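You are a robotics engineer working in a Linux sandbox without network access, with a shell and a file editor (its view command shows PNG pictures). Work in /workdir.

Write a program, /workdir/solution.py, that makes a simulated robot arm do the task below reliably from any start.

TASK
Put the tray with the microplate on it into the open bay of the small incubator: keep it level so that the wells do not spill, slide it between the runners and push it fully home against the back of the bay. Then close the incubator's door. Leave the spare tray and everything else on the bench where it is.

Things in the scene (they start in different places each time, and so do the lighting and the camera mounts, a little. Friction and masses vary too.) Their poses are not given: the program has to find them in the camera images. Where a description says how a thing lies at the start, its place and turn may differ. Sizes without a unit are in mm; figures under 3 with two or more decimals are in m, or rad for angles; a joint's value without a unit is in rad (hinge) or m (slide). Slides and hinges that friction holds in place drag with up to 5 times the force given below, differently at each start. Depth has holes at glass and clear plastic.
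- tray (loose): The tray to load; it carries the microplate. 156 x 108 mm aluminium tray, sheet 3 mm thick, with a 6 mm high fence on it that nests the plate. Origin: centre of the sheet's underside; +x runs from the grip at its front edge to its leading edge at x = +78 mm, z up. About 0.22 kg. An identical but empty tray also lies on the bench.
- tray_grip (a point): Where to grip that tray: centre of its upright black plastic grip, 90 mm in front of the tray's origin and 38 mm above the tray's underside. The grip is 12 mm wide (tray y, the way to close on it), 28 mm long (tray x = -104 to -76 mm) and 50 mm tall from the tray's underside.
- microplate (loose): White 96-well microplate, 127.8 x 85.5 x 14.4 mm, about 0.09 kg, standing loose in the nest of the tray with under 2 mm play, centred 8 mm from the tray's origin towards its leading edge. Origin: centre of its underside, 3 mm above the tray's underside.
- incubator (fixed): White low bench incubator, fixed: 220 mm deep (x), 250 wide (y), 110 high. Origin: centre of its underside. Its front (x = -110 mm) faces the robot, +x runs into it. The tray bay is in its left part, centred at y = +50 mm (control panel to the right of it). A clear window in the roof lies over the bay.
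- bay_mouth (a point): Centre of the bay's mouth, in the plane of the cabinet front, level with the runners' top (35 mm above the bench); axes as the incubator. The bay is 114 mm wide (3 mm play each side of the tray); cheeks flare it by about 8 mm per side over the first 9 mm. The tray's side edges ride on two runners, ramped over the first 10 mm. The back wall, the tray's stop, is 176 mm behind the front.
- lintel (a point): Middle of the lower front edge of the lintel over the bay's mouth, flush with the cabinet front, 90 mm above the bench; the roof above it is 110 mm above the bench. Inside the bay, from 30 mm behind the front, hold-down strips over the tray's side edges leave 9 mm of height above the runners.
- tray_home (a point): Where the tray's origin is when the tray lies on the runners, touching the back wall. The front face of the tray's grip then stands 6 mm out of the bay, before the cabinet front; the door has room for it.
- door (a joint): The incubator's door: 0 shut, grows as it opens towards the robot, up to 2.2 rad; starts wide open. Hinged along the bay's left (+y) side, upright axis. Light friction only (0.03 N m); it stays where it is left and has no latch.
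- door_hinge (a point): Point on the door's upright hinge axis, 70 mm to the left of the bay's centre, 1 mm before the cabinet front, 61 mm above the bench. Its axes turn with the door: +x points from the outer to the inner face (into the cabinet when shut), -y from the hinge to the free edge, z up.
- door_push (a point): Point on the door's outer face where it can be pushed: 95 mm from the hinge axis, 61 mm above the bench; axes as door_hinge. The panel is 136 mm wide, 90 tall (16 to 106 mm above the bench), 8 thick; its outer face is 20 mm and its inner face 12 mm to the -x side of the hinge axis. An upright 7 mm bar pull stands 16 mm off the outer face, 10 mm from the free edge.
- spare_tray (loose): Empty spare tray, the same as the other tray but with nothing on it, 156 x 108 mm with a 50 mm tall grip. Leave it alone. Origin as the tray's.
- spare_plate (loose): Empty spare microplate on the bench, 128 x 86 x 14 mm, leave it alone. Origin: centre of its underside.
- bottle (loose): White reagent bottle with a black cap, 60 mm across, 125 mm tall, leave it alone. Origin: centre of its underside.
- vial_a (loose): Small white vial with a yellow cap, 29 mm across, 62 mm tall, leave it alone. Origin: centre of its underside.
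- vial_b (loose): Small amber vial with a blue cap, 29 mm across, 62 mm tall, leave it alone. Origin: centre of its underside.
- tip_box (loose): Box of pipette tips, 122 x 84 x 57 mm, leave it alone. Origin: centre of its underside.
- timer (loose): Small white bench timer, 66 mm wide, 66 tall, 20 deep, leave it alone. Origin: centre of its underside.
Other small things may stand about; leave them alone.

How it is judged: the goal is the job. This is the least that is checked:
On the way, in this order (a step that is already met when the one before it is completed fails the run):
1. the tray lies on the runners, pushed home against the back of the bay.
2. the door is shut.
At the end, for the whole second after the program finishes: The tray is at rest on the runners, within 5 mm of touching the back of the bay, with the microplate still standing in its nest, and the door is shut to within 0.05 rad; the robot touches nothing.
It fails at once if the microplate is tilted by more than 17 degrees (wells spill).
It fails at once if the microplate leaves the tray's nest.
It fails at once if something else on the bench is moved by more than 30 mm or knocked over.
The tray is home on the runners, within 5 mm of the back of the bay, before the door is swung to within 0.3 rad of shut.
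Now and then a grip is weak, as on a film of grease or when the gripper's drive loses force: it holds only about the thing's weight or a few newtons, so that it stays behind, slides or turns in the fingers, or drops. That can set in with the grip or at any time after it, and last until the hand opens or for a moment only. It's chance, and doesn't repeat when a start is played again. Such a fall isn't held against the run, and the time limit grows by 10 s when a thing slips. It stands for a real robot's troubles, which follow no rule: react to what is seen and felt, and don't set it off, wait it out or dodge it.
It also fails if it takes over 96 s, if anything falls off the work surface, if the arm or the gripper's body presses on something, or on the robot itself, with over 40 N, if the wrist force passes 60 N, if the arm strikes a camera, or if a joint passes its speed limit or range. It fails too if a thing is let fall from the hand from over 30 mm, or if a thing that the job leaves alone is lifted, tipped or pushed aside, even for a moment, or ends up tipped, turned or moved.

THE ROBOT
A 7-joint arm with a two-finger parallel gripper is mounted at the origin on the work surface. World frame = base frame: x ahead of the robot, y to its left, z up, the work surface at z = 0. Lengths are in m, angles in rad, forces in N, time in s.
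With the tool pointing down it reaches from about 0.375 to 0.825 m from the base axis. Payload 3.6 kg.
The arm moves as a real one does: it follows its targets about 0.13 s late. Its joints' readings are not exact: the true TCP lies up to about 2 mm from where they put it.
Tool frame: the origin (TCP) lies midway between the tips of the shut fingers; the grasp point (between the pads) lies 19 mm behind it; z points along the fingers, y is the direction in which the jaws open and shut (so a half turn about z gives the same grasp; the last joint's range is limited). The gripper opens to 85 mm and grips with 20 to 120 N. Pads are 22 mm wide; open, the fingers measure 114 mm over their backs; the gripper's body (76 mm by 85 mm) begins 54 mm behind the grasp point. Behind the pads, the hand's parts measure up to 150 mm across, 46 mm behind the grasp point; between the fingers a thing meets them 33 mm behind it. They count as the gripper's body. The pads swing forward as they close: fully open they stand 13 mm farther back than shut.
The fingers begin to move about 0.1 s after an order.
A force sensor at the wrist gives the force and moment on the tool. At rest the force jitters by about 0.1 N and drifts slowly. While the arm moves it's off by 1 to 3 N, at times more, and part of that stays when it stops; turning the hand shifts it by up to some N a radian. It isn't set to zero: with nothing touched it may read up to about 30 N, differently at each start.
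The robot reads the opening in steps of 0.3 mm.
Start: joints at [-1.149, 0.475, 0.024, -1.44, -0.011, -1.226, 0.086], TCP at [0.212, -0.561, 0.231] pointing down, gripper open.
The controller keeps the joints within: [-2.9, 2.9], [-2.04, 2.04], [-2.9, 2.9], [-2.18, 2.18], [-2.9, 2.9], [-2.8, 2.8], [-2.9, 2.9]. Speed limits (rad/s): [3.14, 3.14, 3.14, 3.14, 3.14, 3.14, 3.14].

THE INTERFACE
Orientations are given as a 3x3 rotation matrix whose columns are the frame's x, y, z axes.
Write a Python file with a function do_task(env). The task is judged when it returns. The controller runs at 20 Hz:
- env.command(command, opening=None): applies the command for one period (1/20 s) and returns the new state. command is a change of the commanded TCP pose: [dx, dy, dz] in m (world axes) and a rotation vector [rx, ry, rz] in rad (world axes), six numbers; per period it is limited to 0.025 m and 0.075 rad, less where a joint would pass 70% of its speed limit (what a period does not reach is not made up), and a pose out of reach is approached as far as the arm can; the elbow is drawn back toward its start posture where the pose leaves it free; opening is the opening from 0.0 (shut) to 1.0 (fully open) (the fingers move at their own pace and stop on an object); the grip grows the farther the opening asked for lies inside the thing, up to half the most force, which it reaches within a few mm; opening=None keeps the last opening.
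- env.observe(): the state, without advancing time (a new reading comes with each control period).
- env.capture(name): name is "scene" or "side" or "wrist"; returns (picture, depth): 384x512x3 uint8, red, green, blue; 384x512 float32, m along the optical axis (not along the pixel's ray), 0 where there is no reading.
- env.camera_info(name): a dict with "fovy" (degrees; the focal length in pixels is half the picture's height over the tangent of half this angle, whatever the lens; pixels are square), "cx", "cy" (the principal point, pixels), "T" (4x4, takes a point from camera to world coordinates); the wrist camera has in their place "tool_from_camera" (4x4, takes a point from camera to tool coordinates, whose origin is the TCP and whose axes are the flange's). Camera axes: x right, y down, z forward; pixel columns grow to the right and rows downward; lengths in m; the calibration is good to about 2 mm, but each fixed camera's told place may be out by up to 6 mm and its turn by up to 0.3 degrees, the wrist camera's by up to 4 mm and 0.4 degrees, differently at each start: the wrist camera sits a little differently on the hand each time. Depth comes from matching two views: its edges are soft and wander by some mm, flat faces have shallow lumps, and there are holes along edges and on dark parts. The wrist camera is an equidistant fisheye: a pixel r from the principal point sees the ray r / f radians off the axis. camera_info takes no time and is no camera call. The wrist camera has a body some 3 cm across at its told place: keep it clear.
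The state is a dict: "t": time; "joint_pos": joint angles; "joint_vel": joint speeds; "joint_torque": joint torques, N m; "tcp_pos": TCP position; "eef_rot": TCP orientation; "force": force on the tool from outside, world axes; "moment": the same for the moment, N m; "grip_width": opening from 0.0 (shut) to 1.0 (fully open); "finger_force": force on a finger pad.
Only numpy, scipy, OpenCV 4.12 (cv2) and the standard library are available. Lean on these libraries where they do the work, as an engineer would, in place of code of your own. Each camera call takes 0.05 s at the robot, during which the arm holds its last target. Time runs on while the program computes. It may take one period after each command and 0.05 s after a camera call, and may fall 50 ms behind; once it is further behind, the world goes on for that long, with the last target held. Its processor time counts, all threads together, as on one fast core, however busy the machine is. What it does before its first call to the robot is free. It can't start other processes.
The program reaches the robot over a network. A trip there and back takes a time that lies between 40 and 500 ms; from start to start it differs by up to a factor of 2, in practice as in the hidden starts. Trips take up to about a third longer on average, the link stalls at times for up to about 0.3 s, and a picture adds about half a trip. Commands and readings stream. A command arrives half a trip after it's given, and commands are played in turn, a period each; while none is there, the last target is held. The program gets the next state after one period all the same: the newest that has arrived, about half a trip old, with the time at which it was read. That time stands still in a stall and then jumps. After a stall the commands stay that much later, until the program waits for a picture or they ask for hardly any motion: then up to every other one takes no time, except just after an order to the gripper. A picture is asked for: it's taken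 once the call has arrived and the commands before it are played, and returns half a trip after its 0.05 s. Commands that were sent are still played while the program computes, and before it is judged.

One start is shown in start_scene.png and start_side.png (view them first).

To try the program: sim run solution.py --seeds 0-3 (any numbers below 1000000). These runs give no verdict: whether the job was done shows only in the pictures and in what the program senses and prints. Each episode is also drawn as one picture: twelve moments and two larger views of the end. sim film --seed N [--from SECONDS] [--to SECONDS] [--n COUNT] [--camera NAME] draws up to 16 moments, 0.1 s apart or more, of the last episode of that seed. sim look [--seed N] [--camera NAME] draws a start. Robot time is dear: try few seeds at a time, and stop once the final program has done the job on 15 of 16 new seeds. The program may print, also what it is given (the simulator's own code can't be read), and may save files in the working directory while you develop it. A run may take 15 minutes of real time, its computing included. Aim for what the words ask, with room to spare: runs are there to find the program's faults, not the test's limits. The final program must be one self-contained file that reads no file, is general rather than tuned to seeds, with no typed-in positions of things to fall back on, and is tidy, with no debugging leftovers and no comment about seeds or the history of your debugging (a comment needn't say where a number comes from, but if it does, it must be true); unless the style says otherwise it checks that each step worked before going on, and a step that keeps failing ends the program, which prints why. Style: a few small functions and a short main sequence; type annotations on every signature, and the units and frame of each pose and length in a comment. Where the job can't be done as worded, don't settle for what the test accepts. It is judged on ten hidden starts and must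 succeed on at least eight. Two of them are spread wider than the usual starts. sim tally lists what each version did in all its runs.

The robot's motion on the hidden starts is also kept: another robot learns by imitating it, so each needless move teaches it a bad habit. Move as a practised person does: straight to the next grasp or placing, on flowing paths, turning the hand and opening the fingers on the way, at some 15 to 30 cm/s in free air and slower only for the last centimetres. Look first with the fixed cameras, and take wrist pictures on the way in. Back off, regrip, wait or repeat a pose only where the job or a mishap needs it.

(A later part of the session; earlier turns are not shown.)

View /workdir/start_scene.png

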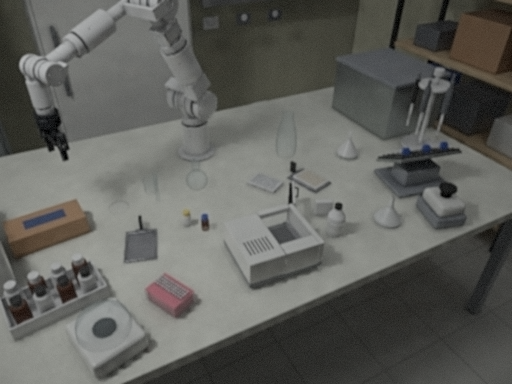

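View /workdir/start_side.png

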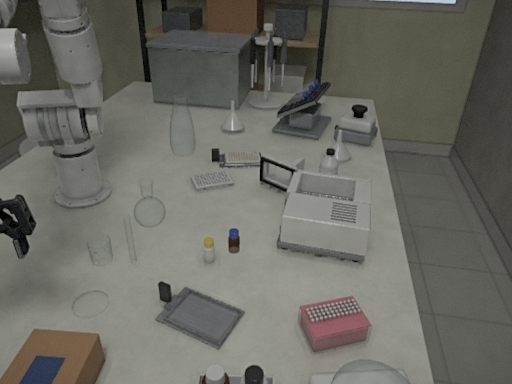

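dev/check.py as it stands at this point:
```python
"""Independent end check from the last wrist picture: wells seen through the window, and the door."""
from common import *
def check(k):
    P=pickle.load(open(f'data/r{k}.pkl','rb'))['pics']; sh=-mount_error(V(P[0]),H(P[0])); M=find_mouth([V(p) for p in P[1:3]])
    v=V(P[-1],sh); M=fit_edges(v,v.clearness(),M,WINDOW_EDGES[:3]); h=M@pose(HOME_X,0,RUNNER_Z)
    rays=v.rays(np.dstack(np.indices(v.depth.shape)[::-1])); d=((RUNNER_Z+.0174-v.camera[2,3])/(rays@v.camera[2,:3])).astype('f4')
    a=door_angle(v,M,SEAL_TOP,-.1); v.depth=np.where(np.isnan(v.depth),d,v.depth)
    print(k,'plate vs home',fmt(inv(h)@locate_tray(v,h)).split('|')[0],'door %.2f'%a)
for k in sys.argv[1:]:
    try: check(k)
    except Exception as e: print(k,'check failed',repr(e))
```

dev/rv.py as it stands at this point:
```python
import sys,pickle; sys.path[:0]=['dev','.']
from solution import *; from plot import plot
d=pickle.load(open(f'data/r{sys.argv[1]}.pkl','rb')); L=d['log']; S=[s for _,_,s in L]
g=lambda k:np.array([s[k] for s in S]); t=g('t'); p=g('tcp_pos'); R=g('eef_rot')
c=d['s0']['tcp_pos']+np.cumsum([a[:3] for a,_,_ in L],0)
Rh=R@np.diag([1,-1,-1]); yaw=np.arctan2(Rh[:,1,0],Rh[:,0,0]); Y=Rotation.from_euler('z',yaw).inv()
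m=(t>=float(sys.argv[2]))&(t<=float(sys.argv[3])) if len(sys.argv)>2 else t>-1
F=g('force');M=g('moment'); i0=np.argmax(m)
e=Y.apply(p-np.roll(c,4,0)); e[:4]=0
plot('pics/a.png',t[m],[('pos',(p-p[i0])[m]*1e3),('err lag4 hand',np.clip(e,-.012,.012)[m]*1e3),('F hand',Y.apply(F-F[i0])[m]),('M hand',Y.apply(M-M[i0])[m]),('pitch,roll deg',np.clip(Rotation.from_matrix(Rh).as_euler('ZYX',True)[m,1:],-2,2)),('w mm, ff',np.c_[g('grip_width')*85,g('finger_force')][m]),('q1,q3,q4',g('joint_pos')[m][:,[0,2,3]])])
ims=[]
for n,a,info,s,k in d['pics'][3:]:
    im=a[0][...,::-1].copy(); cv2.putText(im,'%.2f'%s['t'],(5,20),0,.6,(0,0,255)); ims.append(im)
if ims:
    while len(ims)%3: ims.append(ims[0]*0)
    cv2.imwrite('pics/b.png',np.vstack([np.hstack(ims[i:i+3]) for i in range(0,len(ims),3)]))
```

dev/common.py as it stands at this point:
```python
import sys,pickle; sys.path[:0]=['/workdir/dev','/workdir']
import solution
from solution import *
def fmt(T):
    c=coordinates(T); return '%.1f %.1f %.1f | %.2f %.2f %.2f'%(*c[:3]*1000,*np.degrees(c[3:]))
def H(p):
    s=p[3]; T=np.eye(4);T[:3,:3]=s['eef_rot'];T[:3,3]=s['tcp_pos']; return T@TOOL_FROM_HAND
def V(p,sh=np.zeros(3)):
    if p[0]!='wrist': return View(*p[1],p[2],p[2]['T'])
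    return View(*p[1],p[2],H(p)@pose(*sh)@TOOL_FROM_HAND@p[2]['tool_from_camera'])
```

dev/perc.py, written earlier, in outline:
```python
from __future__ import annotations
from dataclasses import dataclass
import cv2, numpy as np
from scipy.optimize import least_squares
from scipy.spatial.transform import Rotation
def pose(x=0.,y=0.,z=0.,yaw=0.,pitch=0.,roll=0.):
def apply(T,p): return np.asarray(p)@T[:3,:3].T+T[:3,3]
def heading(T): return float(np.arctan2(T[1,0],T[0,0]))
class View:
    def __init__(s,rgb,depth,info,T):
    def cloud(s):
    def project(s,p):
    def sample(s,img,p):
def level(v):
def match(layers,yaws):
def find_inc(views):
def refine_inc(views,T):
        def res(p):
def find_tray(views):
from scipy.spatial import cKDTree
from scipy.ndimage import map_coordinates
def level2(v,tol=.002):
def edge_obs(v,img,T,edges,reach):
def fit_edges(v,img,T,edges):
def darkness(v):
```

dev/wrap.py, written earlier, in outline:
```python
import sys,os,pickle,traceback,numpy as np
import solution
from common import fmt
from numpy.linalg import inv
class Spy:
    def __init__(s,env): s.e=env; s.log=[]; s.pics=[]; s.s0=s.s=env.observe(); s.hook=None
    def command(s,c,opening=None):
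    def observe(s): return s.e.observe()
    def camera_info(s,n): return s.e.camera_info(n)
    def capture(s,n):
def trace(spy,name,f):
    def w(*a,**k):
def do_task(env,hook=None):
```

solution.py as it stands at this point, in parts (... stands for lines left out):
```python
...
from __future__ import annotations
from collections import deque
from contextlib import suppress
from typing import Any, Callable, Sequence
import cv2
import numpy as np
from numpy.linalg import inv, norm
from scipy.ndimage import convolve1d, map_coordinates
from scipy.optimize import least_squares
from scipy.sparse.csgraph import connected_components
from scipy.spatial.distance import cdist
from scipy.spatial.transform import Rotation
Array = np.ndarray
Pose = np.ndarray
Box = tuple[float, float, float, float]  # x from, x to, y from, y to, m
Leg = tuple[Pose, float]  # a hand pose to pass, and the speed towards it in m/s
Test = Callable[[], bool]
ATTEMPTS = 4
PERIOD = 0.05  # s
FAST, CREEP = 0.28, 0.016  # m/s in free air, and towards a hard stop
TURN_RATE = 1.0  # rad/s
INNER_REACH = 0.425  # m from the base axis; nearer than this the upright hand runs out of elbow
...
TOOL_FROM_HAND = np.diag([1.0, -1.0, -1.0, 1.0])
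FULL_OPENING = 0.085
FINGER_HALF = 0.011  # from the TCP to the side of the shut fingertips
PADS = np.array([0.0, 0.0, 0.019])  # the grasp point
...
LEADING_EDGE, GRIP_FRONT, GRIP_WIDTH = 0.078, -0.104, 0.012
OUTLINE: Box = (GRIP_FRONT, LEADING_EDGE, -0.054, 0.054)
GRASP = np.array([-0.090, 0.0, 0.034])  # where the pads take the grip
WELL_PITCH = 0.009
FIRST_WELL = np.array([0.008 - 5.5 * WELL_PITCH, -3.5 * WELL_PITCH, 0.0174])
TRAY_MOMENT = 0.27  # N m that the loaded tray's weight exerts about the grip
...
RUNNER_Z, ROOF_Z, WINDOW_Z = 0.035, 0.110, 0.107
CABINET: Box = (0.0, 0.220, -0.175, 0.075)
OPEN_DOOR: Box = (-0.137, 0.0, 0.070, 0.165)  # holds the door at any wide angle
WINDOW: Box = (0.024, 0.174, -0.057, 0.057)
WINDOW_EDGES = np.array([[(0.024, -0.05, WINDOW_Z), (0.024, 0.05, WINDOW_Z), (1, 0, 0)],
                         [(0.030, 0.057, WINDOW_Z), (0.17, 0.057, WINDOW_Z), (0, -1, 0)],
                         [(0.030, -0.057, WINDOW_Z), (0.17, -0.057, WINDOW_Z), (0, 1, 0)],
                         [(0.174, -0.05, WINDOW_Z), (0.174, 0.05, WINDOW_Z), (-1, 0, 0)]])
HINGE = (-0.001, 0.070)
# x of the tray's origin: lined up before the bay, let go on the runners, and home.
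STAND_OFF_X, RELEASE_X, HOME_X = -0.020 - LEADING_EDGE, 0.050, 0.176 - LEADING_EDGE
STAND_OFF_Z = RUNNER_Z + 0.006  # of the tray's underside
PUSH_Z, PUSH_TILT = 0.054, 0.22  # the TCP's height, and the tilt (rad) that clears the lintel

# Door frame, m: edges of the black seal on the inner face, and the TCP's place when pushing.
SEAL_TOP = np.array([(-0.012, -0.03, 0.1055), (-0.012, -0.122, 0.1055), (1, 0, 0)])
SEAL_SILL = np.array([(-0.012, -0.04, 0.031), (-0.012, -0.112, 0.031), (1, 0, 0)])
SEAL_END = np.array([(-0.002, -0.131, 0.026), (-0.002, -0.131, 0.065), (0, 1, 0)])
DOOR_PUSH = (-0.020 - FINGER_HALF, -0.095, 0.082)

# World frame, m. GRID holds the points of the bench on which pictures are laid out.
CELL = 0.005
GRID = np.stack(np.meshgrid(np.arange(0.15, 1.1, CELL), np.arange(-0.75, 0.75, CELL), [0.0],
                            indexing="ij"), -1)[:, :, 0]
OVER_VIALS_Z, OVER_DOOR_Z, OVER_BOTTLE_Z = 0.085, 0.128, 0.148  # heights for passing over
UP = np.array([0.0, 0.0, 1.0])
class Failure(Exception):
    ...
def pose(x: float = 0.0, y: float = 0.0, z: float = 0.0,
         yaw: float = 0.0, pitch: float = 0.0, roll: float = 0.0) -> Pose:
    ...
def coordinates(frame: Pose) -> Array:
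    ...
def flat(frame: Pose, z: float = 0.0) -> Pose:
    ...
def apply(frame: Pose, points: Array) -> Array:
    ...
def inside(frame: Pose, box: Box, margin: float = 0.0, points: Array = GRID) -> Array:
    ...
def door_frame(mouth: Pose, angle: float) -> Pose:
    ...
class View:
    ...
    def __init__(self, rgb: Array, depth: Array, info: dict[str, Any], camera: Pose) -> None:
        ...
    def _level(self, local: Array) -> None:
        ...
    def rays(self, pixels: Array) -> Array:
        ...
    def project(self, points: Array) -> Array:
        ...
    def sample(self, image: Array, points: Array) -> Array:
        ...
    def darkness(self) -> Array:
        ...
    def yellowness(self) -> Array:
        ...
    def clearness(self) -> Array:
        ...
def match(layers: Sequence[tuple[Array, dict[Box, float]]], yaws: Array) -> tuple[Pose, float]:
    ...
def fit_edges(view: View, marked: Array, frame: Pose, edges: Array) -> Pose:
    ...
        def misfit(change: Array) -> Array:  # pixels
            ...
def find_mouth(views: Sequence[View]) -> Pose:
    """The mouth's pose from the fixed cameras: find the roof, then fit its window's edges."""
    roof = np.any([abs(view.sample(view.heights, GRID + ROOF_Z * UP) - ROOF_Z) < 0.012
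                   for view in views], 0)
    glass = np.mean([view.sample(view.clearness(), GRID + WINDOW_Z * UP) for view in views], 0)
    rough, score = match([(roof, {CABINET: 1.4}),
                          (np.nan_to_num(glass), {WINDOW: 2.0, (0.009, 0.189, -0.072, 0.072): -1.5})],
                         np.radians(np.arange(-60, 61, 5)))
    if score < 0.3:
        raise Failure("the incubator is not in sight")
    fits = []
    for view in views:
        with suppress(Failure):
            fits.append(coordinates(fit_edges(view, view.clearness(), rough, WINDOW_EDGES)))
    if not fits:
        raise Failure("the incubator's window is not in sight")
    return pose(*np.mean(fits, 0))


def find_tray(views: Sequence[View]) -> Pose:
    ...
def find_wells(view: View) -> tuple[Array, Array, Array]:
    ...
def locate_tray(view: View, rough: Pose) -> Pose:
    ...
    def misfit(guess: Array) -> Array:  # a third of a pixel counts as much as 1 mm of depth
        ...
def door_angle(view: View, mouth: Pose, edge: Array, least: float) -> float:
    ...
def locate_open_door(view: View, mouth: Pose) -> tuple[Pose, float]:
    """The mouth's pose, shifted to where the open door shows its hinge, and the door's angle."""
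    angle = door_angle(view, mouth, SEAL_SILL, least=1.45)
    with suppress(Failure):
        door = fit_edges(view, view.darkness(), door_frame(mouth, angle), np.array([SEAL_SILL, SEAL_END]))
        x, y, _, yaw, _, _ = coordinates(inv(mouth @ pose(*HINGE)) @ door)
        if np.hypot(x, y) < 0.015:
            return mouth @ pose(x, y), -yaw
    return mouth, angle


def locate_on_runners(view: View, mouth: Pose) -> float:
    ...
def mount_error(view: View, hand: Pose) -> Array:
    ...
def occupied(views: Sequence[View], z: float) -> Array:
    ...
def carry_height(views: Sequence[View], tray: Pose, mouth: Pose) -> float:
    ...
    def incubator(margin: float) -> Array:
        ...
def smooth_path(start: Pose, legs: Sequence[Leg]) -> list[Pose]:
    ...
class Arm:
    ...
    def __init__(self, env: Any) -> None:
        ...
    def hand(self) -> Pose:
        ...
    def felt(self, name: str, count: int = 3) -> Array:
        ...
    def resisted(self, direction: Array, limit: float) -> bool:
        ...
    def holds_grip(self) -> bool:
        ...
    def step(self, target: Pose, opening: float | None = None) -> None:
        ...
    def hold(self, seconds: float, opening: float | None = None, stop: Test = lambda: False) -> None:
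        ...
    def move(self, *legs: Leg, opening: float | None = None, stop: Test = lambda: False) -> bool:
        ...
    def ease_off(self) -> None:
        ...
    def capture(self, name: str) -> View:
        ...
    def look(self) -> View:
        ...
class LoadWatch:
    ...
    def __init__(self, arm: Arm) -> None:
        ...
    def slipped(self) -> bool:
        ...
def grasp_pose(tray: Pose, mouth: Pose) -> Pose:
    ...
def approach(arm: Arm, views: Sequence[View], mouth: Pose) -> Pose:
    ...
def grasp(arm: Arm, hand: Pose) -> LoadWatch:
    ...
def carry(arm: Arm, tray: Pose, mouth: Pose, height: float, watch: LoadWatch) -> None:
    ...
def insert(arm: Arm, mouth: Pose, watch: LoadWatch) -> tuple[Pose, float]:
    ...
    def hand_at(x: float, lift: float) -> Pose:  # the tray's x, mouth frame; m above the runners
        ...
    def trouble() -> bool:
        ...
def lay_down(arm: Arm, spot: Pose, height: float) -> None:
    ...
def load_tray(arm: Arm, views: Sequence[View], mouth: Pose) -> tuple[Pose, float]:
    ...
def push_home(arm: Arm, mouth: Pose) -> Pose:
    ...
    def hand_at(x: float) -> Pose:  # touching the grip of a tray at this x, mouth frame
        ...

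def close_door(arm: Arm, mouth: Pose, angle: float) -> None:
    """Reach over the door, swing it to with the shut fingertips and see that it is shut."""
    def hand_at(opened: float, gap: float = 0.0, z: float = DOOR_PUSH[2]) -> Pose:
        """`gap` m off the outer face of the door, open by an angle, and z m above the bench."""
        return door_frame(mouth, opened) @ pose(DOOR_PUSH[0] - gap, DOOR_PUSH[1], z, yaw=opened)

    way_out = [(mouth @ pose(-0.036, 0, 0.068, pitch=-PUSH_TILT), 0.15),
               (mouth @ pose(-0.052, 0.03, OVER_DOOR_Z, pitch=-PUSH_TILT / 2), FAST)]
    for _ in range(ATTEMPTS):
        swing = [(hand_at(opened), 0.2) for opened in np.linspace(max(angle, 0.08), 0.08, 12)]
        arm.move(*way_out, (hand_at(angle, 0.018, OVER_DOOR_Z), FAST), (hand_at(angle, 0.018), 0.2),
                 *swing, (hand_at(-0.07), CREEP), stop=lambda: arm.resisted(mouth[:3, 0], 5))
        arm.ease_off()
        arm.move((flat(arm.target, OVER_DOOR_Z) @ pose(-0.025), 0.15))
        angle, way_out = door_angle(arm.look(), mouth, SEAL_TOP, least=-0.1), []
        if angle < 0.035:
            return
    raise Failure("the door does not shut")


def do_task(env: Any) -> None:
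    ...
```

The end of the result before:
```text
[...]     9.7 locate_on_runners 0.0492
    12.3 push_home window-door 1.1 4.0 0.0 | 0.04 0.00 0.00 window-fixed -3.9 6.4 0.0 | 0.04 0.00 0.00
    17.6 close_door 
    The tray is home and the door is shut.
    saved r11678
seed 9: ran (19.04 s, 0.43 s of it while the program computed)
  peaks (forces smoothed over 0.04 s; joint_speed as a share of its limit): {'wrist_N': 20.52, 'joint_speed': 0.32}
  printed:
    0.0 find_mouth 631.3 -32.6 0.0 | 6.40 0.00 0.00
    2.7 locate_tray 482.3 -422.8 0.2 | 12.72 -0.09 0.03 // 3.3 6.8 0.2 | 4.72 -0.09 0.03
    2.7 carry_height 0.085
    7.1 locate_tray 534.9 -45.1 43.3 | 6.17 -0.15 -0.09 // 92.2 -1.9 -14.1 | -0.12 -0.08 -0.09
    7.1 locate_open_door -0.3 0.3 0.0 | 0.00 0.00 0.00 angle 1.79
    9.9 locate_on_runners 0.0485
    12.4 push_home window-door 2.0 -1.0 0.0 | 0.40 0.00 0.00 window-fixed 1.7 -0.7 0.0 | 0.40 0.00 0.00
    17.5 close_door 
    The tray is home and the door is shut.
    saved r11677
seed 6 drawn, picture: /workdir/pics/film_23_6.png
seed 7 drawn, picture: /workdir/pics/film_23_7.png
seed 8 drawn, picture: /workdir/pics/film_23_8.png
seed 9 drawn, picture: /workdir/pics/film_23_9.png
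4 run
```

```bash
cd /workdir; python dev/check.py 11673 11675 11678 11677; python dev/rv.py 11678 3 99; cat > dev/y.py <<'E'
from common import *
import perc
ims=[]
for k in sys.argv[1:]:
    P=pickle.load(open(f'data/r{k}.pkl','rb'))['pics']; sh=-mount_error(V(P[0]),H(P[0])); M=find_mouth([V(p) for p in P[1:3]])
    v=V(P[-2],sh); T=fit_edges(v,v.clearness(),M,WINDOW_EDGES[:3]); v=V(P[-1],sh); T2=fit_edges(v,v.clearness(),M,WINDOW_EDGES[:3])
    v=V(P[-3],sh); M2,a=locate_open_door(v,M); D=fit_edges(v,v.darkness(),door_frame(M,a),np.array([SEAL_SILL,SEAL_END]))
    raw=H(P[-3])@pose(*sh)@TOOL_FROM_HAND@P[-3][2]['tool_from_camera']
    print(k,'final',fmt(inv(T)@T2),' door',fmt(inv(T)@M2),' angle %.3f'%(a-coordinates(inv(M)@T)[3]*-1),'top angle',door_angle(V(P[-2],sh),T,SEAL_TOP,1.4).__round__(2),'lev',fmt(inv(H(P[-3]))@v.camera@inv(raw)@H(P[-3])))
    im=cv2.resize((255*(v.rgb[:200,:200,::-1]/200).clip(0,1)**.6).astype('u1'),None,fx=2.2,fy=2.2)
    for e in(SEAL_SILL,SEAL_END): cv2.polylines(im,[((v.project(apply(D,np.linspace(e[0],e[1],20)))*2.2+.6)*16).astype('i4')],False,(0,0,255),1,cv2.LINE_AA,4)
    ims.append(im)
cv2.imwrite('pics/b.png',np.hstack(ims))
E
python dev/y.py 11673 11675 11678 11677
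```

View /workdir/pics/a.png

View /workdir/pics/b.png

```text
11673 plate vs home -1.1 0.9 0.1  door -0.00
11675 plate vs home -0.3 1.3 0.0  door -0.01
11678 plate vs home -1.5 -4.4 -0.1  door -0.00
11677 plate vs home -1.4 1.4 0.0  door -0.00
11673 final -0.3 1.0 0.0 | -0.33 0.00 0.00  door 5.1 -4.9 0.0 | -0.93 0.00 0.00  angle 2.024 top angle 2.02 lev 0.6 -0.5 -1.2 | 0.00 -0.26 -0.22
11675 final -0.1 -0.7 0.0 | 0.02 0.00 0.00  door 11.8 -3.5 0.0 | -0.43 0.00 0.00  angle 1.979 top angle 1.99 lev 0.8 0.0 0.7 | -0.00 -0.33 0.01
11678 final -0.2 0.1 0.0 | 0.04 0.00 0.00  door 8.4 -6.8 0.0 | -0.05 0.00 0.00  angle 2.010 top angle 1.99 lev 0.5 0.2 0.2 | 0.00 -0.19 0.08
Traceback (most recent call last):
  File "/workdir/dev/y.py", line 7, in <module>
    v=V(P[-3],sh); M2,a=locate_open_door(v,M); D=fit_edges(v,v.darkness(),door_frame(M,a),np.array([SEAL_SILL,SEAL_END]))
                                                 ~~~~~~~~~^^^^^^^^^^^^^^^^^^^^^^^^^^^^^^^^^^^^^^^^^^^^^^^^^^^^^^^^^^^^^^^
  File "/workdir/solution.py", line 235, in fit_edges
    raise Failure("an edge of the incubator is not in sight")
solution.Failure: an edge of the incubator is not in sight
```

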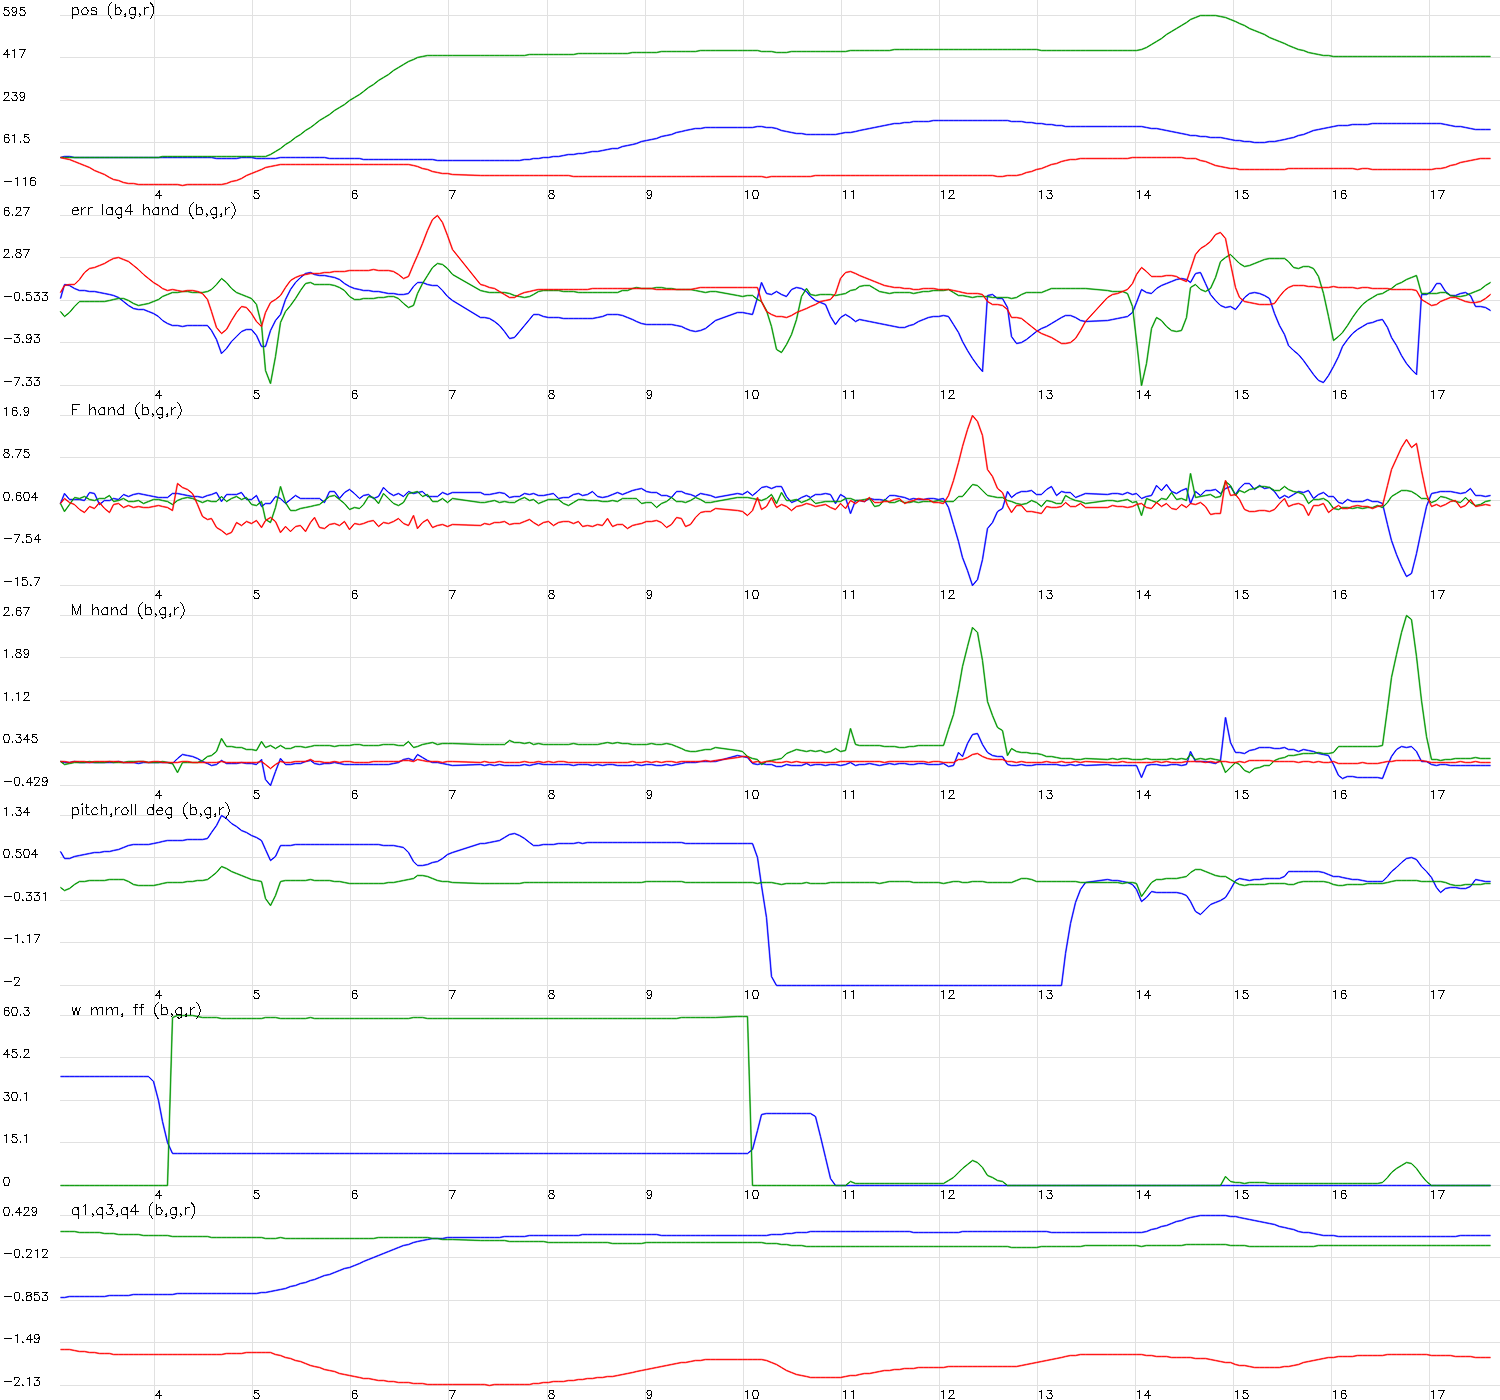

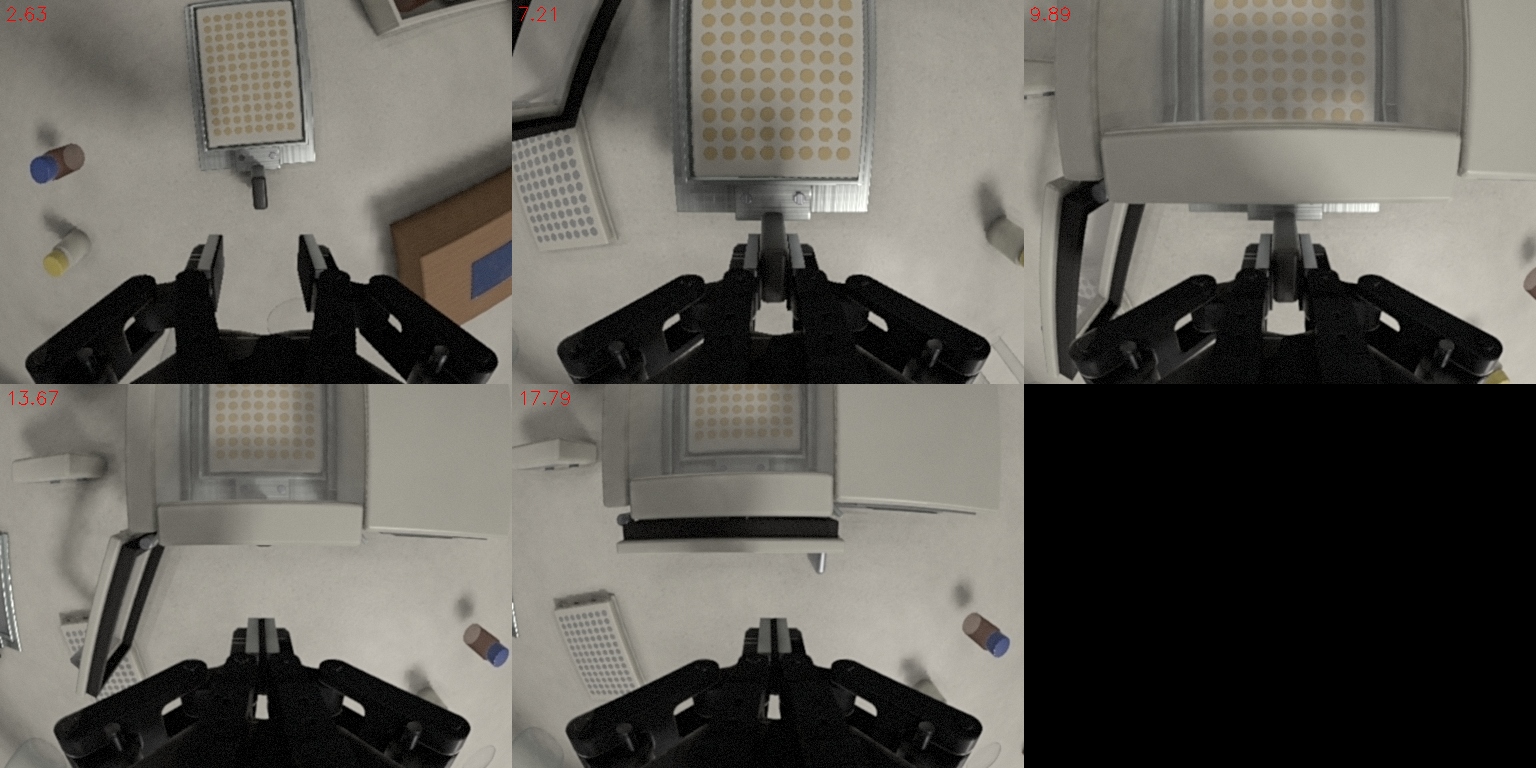

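```bash
cd /workdir; sed -i 's/P\[-2\]/P[5]/g; s/P\[-3\]/P[4]/g' dev/y.py; python dev/y.py 11673 11675 11678 11677
```

View /workdir/pics/b.png

```text
11673 final -0.3 0.9 0.0 | -0.15 0.00 0.00  door -1.9 -2.8 0.0 | -0.75 0.00 0.00  angle 2.018 top angle 2.01 lev 0.8 -0.5 -1.0 | 0.00 -0.32 -0.21
11675 final 0.0 -1.7 0.0 | -0.34 0.00 0.00  door -2.0 1.8 0.0 | -0.79 0.00 0.00  angle 2.004 top angle 2.0 lev 0.9 0.1 1.0 | -0.00 -0.37 0.03
11678 final -0.3 0.3 0.0 | 0.06 0.00 0.00  door -1.1 -4.0 0.0 | -0.03 0.00 0.00  angle 2.006 top angle 1.98 lev 0.6 0.2 0.7 | 0.00 -0.24 0.09
11677 final -0.5 0.2 0.0 | -0.17 0.00 0.00  door -2.0 1.1 0.0 | -0.42 0.00 0.00  angle 1.794 top angle 1.82 lev -0.2 -0.1 1.1 | 0.00 0.09 -0.04
```

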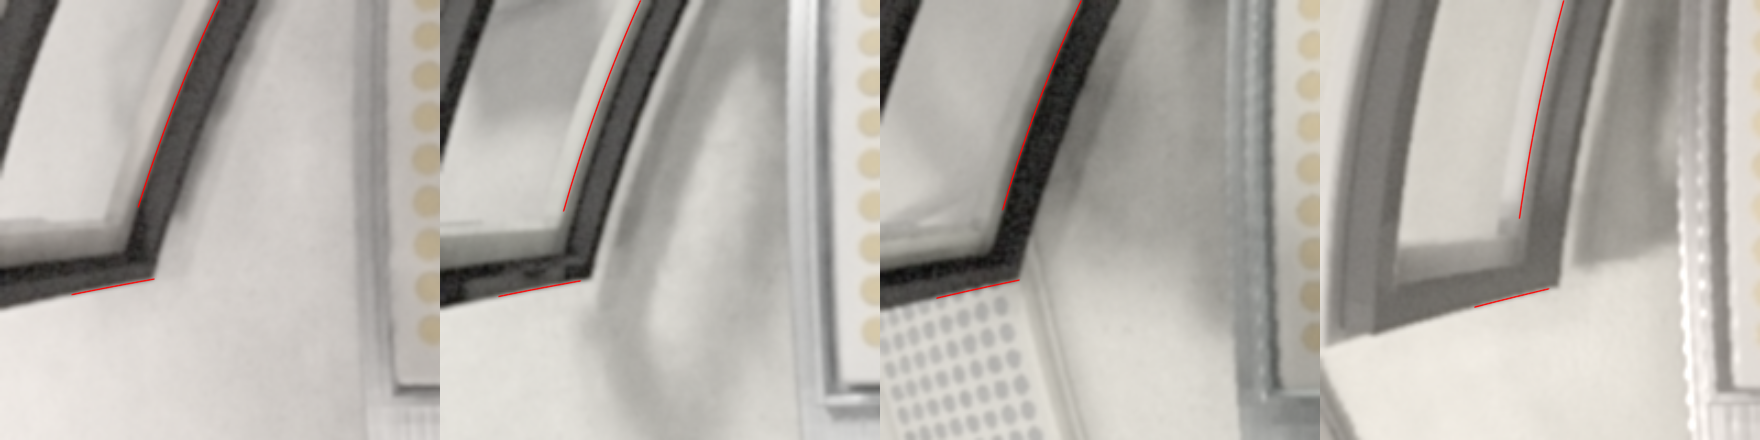

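```bash
cd /workdir; cat > dev/cal.py <<'E'
from common import *
import perc
zi,zo,ys=map(float,sys.argv[1:4])
SE=np.array([((-.012,-.04,zi),(-.012,-.112,zi),(1,0,0)),((-.002,-.04,zo),(-.002,-.125,zo),(0,0,1)),((-.002,ys,.028),(-.002,ys,.07),(0,1,0))])
ims=[];obs=[]
def add(v,T,tag):
    a=door_angle(v,T,SEAL_SILL,1.45); dk=-.5*np.log(1.05-v.darkness()); out=[]
    for sel in([0,2],[1,2],[0,1,2]):
        try: D=fit_edges(v,dk,door_frame(T,a),SE[sel]); out.append((coordinates(inv(T@pose(*HINGE))@D)[[0,1,3]]*[1e3,1e3,1]).round(2))
        except Failure: out.append(None)
    o=perc.edge_obs(v,dk,D,SE,5); k,p,px,n=o; r=((v.project(apply(D,p))-px)*n).sum(1); print(tag,*out,np.bincount(k),[np.median(r[k==i]).round(2).item() for i in range(3) if (k==i).any()])
    im=cv2.resize((255*(v.rgb[:200,:200,::-1]/200).clip(0,1)**.6).astype('u1'),None,fx=2.2,fy=2.2)
    for q in px: cv2.circle(im,tuple((q*2.2+.6).round().astype(int).tolist()),1,(0,0,255))
    ims.append(im)
for k in sys.argv[4:]:
    P=pickle.load(open(f'data/r{k}.pkl','rb'))['pics']; sh=-mount_error(V(P[0]),H(P[0])); M=find_mouth([V(p) for p in P[1:3]])
    v=V(P[5],sh); add(V(P[4],sh),fit_edges(v,v.clearness(),M,WINDOW_EDGES[:3]),k)
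while len(ims)%4: ims.append(ims[0]*0)
cv2.imwrite('pics/a.png',np.vstack([np.hstack(ims[i:i+4]) for i in range(0,len(ims),4)]))
E
python dev/cal.py .028 .022 -.132 11673 11675 11678 11677;python dev/cal.py .0265 .020 -.132 11673 11675 11678 11677
```

View /workdir/pics/a.png

```text
11673 [ 0.07 -1.51 -2.02] [-0.18 -0.34 -2.02] [-0.52 -1.34 -2.03] [21 23 25] [-0.75, -0.75, 0.0]
11675 [ 0.49 -0.8  -2.  ] [ 0.35  1.08 -2.  ] [ 0.06 -0.1  -2.01] [22 23 25] [-1.25, -0.75, 0.0]
11678 [-0.14 -2.98 -2.01] [-0.44 -1.3  -2.01] [-0.86 -2.6  -2.02] [22 23 25] [-1.0, -0.75, 0.0]
11677 [-0.57  2.07 -1.8 ] [-0.11  0.12 -1.79] [ 0.45  2.17 -1.77] [ 0 22 25] [0.75, 0.0]
11673 [-0.1  -0.48 -2.02] [-0.2   1.07 -2.02] [-0.49 -0.02 -2.03] [22 23 25] [-1.0, -0.75, 0.0]
11675 [ 0.32  0.31 -2.  ] [ 0.33  2.5  -2.  ] [-0.26  0.9  -2.01] [22 24 25] [-1.25, -1.12, 0.0]
11678 [-0.31 -1.9  -2.01] [-0.44  0.29 -2.01] [-1.02 -1.22 -2.02] [22 24 25] [-1.25, -1.0, 0.0]
11677 [-0.7   3.01 -1.8 ] [-0.31  1.   -1.79] [ 0.1   2.68 -1.78] [ 0 23 25] [1.0, 0.0]
```

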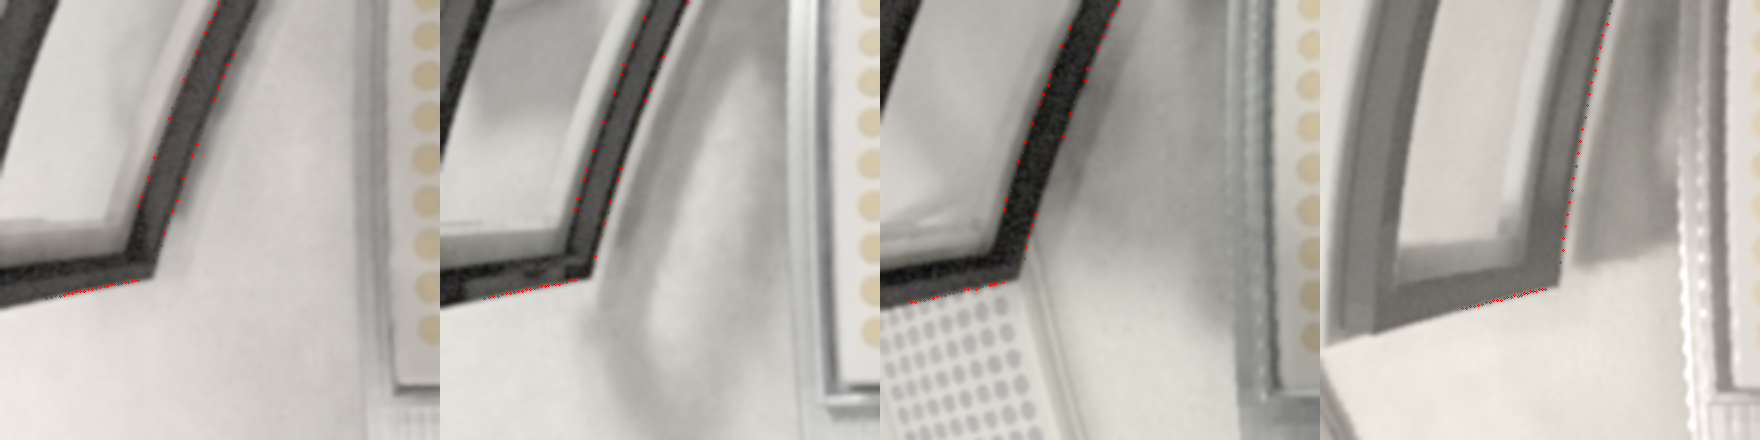

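```bash
cd /workdir; python - <<'E'
s=open('solution.py').read()
def rep(a,b):
    global s
    assert s.count(a)==1,a
    s=s.replace(a,b)
rep("0.031), (-0.012, -0.112, 0.031)","0.029), (-0.012, -0.112, 0.029)")
rep("SEAL_END = np.array([(-0.002, -0.131, 0.026), (-0.002, -0.131, 0.065), (0, 1, 0)])",
"""SEAL_CORNER = np.array([[(-0.002, -0.04, 0.022), (-0.002, -0.125, 0.022), (0, 0, 1)],
                        [(-0.002, -0.132, 0.028), (-0.002, -0.132, 0.07), (0, 1, 0)]])""")
rep('''    with suppress(Failure):
        door = fit_edges(view, view.darkness(), door_frame(mouth, angle), np.array([SEAL_SILL, SEAL_END]))
''','''    blackness = -0.5 * np.log(1.05 - view.darkness())  # tells the seal from its shadow
    with suppress(Failure):
        door = fit_edges(view, blackness, door_frame(mouth, angle), SEAL_CORNER)
''')
rep('''    way_out = [''','''    def shut() -> bool:  # lower down, the force is what is left of pushing the tray
        return arm.hand()[2, 3] > PUSH_Z + 0.02 and arm.resisted(mouth[:3, 0], 5)

    way_out = [''')
rep("(hand_at(-0.07), CREEP), stop=lambda: arm.resisted(mouth[:3, 0], 5))","(hand_at(-0.07), CREEP), stop=shut)")
open('solution.py','w').write(s)
E
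cat > dev/mkfault.py <<'E'
import sys
name,cond,ticks,op=sys.argv[1:5]
open(f'dev/f_{name}.py','w').write(f'''
import sys; sys.path[:0]=['/workdir','/workdir/dev']
import wrap
def do_task(env):
    G=dict(state=0,n=0,closed=False)
    def hook(s,o):
        x,y,z=s.s['tcp_pos']
        if o is not None: G['closed']=o==0
        if G['state']==0 and G['closed'] and ({cond}): G['state']=1; print('%.1f LOOSEN'%s.s['t'])
        if G['state']==1:
            G['n']+=1
            if not G['closed']: G['state']=2; return o
            if G['n']>{ticks}: G['state']=2; return 0.0
            return {op}
        return o
    wrap.do_task(env,hook)
''')
E
python dev/mkfault.py A True 999 0.136; python dev/mkfault.py C "abs(y)<.05 and z<.075 and z>.04" 999 0.136
sim run dev/f_A.py --seeds 10; sim run dev/f_C.py --seeds 11
```

```text
seed 10: ran (25.95 s, 0.29 s of it while the program computed)
  peaks (forces smoothed over 0.04 s; joint_speed as a share of its limit): {'wrist_N': 22.1, 'joint_speed': 0.33}
  printed:
    0.0 find_mouth 651.7 -13.2 0.0 | -8.15 0.00 0.00
    4.9 locate_tray 497.5 414.5 -0.2 | 11.66 0.29 -0.02 // -1.9 4.8 -0.2 | 3.66 0.29 -0.02
    4.9 carry_height 0.128
    6.2 LOOSEN
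    10.3 locate_tray 543.2 0.3 18.4 | -8.47 14.78 0.03 // 79.5 0.6 -39.4 | 0.03 14.87 0.02
    Mishap: the tray has turned in the fingers.
    10.6 locate_tray 544.7 1.9 17.6 | -8.29 14.14 0.03 // 80.0 0.5 -39.5 | -0.00 14.36 -0.02
    12.9 lay_down 
    13.0 locate_tray 552.1 0.8 -0.5 | -8.08 0.08 0.01 // -2.6 -0.3 -0.5 | 0.08 0.08 0.01
    13.0 carry_height 0.041
    15.1 locate_tray 553.9 3.3 39.1 | -7.93 0.38 -0.02 // 91.3 0.7 -16.5 | 0.01 0.33 -0.01
    15.1 locate_open_door -1.8 -1.0 0.0 | -0.00 0.00 0.00 angle 1.86
    17.7 locate_on_runners 0.0488
    20.3 push_home window-door 0.4 -0.0 0.0 | 0.54 0.00 0.00 window-fixed -1.4 -1.0 0.0 | 0.54 0.00 0.00
    24.4 close_door 
    The tray is home and the door is shut.
    saved r16143
seed 10 drawn, picture: /workdir/pics/film_24_10.png
1 run
seed 11: ran (18.35 s, 0.41 s of it while the program computed)
  peaks (forces smoothed over 0.04 s; joint_speed as a share of its limit): {'wrist_N': 20.97, 'joint_speed': 0.32}
  printed:
    0.0 find_mouth 607.7 18.2 0.0 | -10.39 0.00 0.00
    2.6 locate_tray 544.0 -389.3 0.0 | -31.58 0.11 0.01 // -3.8 4.3 0.0 | 0.42 0.11 0.01
    2.6 carry_height 0.128
    7.4 locate_tray 511.1 35.6 42.4 | -10.01 0.00 0.12 // 91.5 -0.8 -15.3 | 0.32 0.06 0.09
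    7.4 locate_open_door 0.1 0.7 0.0 | 0.00 0.00 0.00 angle 2.03
    8.6 LOOSEN
    10.1 locate_on_runners 0.0516
    12.6 push_home window-door -0.2 1.7 0.0 | -0.05 0.00 0.00 window-fixed -0.1 2.5 0.0 | -0.05 0.00 0.00
    16.9 close_door 
    The tray is home and the door is shut.
    saved r17252
seed 11 drawn, picture: /workdir/pics/film_25_11.png
1 run
```

```bash
cd /workdir; python dev/check.py 16143 17252; python dev/rv.py 16143 5.5 16
```

View /workdir/pics/a.png

```text
16143 plate vs home 0.5 -1.2 -0.6  door -0.00
17252 plate vs home -1.4 -3.9 -0.2  door -0.00
```

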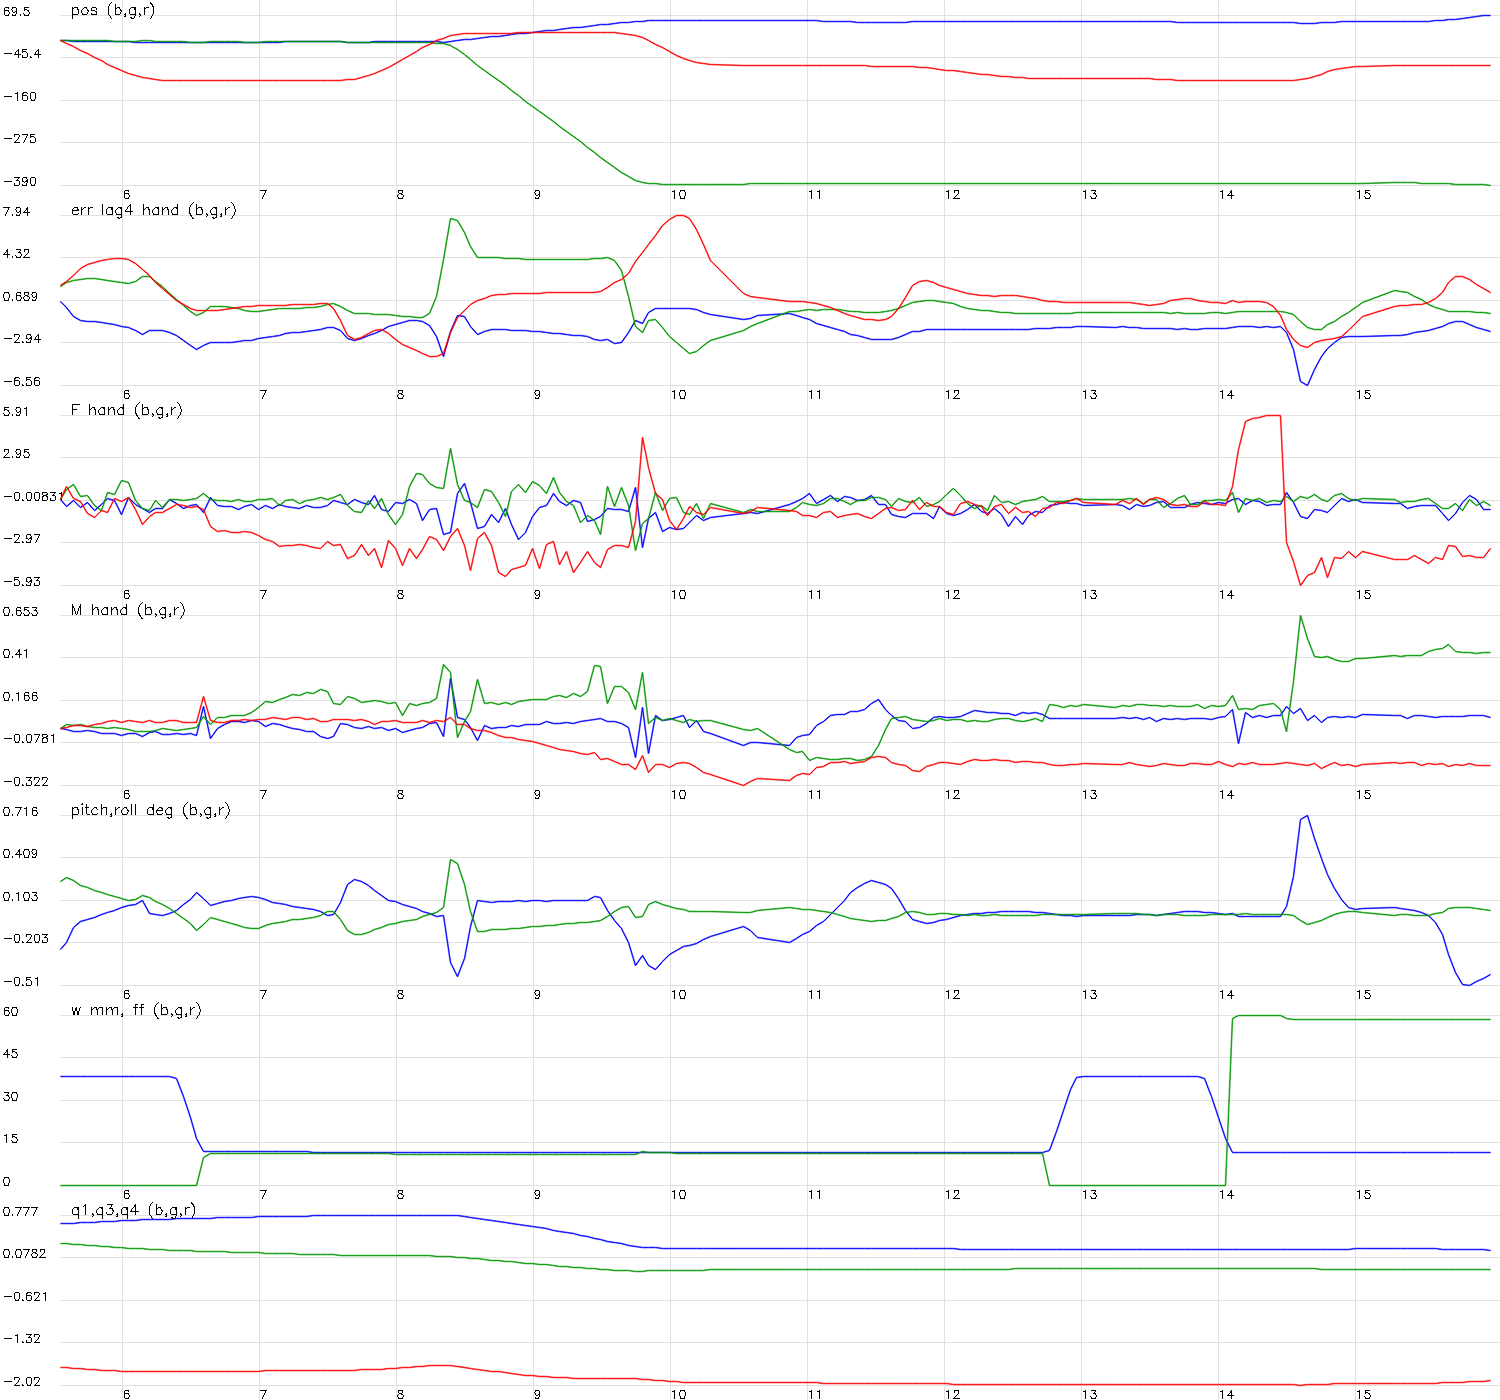

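```bash
cd /workdir; cat > dev/slipstat.py <<'E'
from common import *
import glob
for f in (sys.argv[1:] or [x[6:-4] for x in sorted(glob.glob('data/r*.pkl'))]):
    d=pickle.load(open(f'data/r{f}.pkl','rb')); L=d['log']; S=[s for *_,s in L]
    c=[i for i,(_,o,_) in enumerate(L) if o==0]
    if not c: continue
    i0=c[0]; M=np.array([s['moment'] for s in S]); z0=S[i0]['tcp_pos'][2]; out=[]
    end=[p[4] for p in d['pics'] if p[4]>i0+25][0]+14
    for al in(.05,.15,.25):
        un=np.median(M[i0-3:i0],0); v=[]; on=False
        for i in range(i0,min(end,len(S))):
            if S[i]['tcp_pos'][2]<z0+.004 and not on: continue
            on=True; y=-S[i]['eef_rot'][:,1]; ch=np.median(M[i-4:i+1],0)-un-.27*y; un=un+al*ch; v.append(ch@y)
        out.append('first %.3f min %.3f@%d'%(v[0],min(v),np.argmin(v)))
    print(f,*out,sep=' | ')
E
python dev/slipstat.py
```

```text
0 | first 0.021 min -0.044@17 | first 0.021 min -0.041@17 | first 0.021 min -0.035@17
1 | first 0.005 min -0.116@16 | first 0.005 min -0.103@16 | first 0.005 min -0.092@16
11673 | first -0.007 min -0.067@12 | first -0.007 min -0.062@12 | first -0.007 min -0.060@12
11675 | first -0.008 min -0.065@38 | first -0.008 min -0.053@19 | first -0.008 min -0.049@19
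11677 | first -0.015 min -0.034@13 | first -0.015 min -0.041@13 | first -0.015 min -0.051@13
11678 | first -0.079 min -0.079@0 | first -0.079 min -0.079@0 | first -0.079 min -0.079@0
16143 | first -0.129 min -0.129@0 | first -0.129 min -0.129@0 | first -0.129 min -0.129@0
17252 | first -0.106 min -0.135@14 | first -0.106 min -0.112@14 | first -0.106 min -0.106@0
2 | first -0.015 min -0.252@30 | first -0.015 min -0.250@30 | first -0.015 min -0.252@30
3 | first 0.011 min -0.043@16 | first 0.011 min -0.044@16 | first 0.011 min -0.041@16
4 | first -0.055 min -0.060@17 | first -0.055 min -0.055@0 | first -0.055 min -0.055@0
5 | first 0.033 min -0.005@13 | first 0.033 min -0.015@13 | first 0.033 min -0.017@53
```

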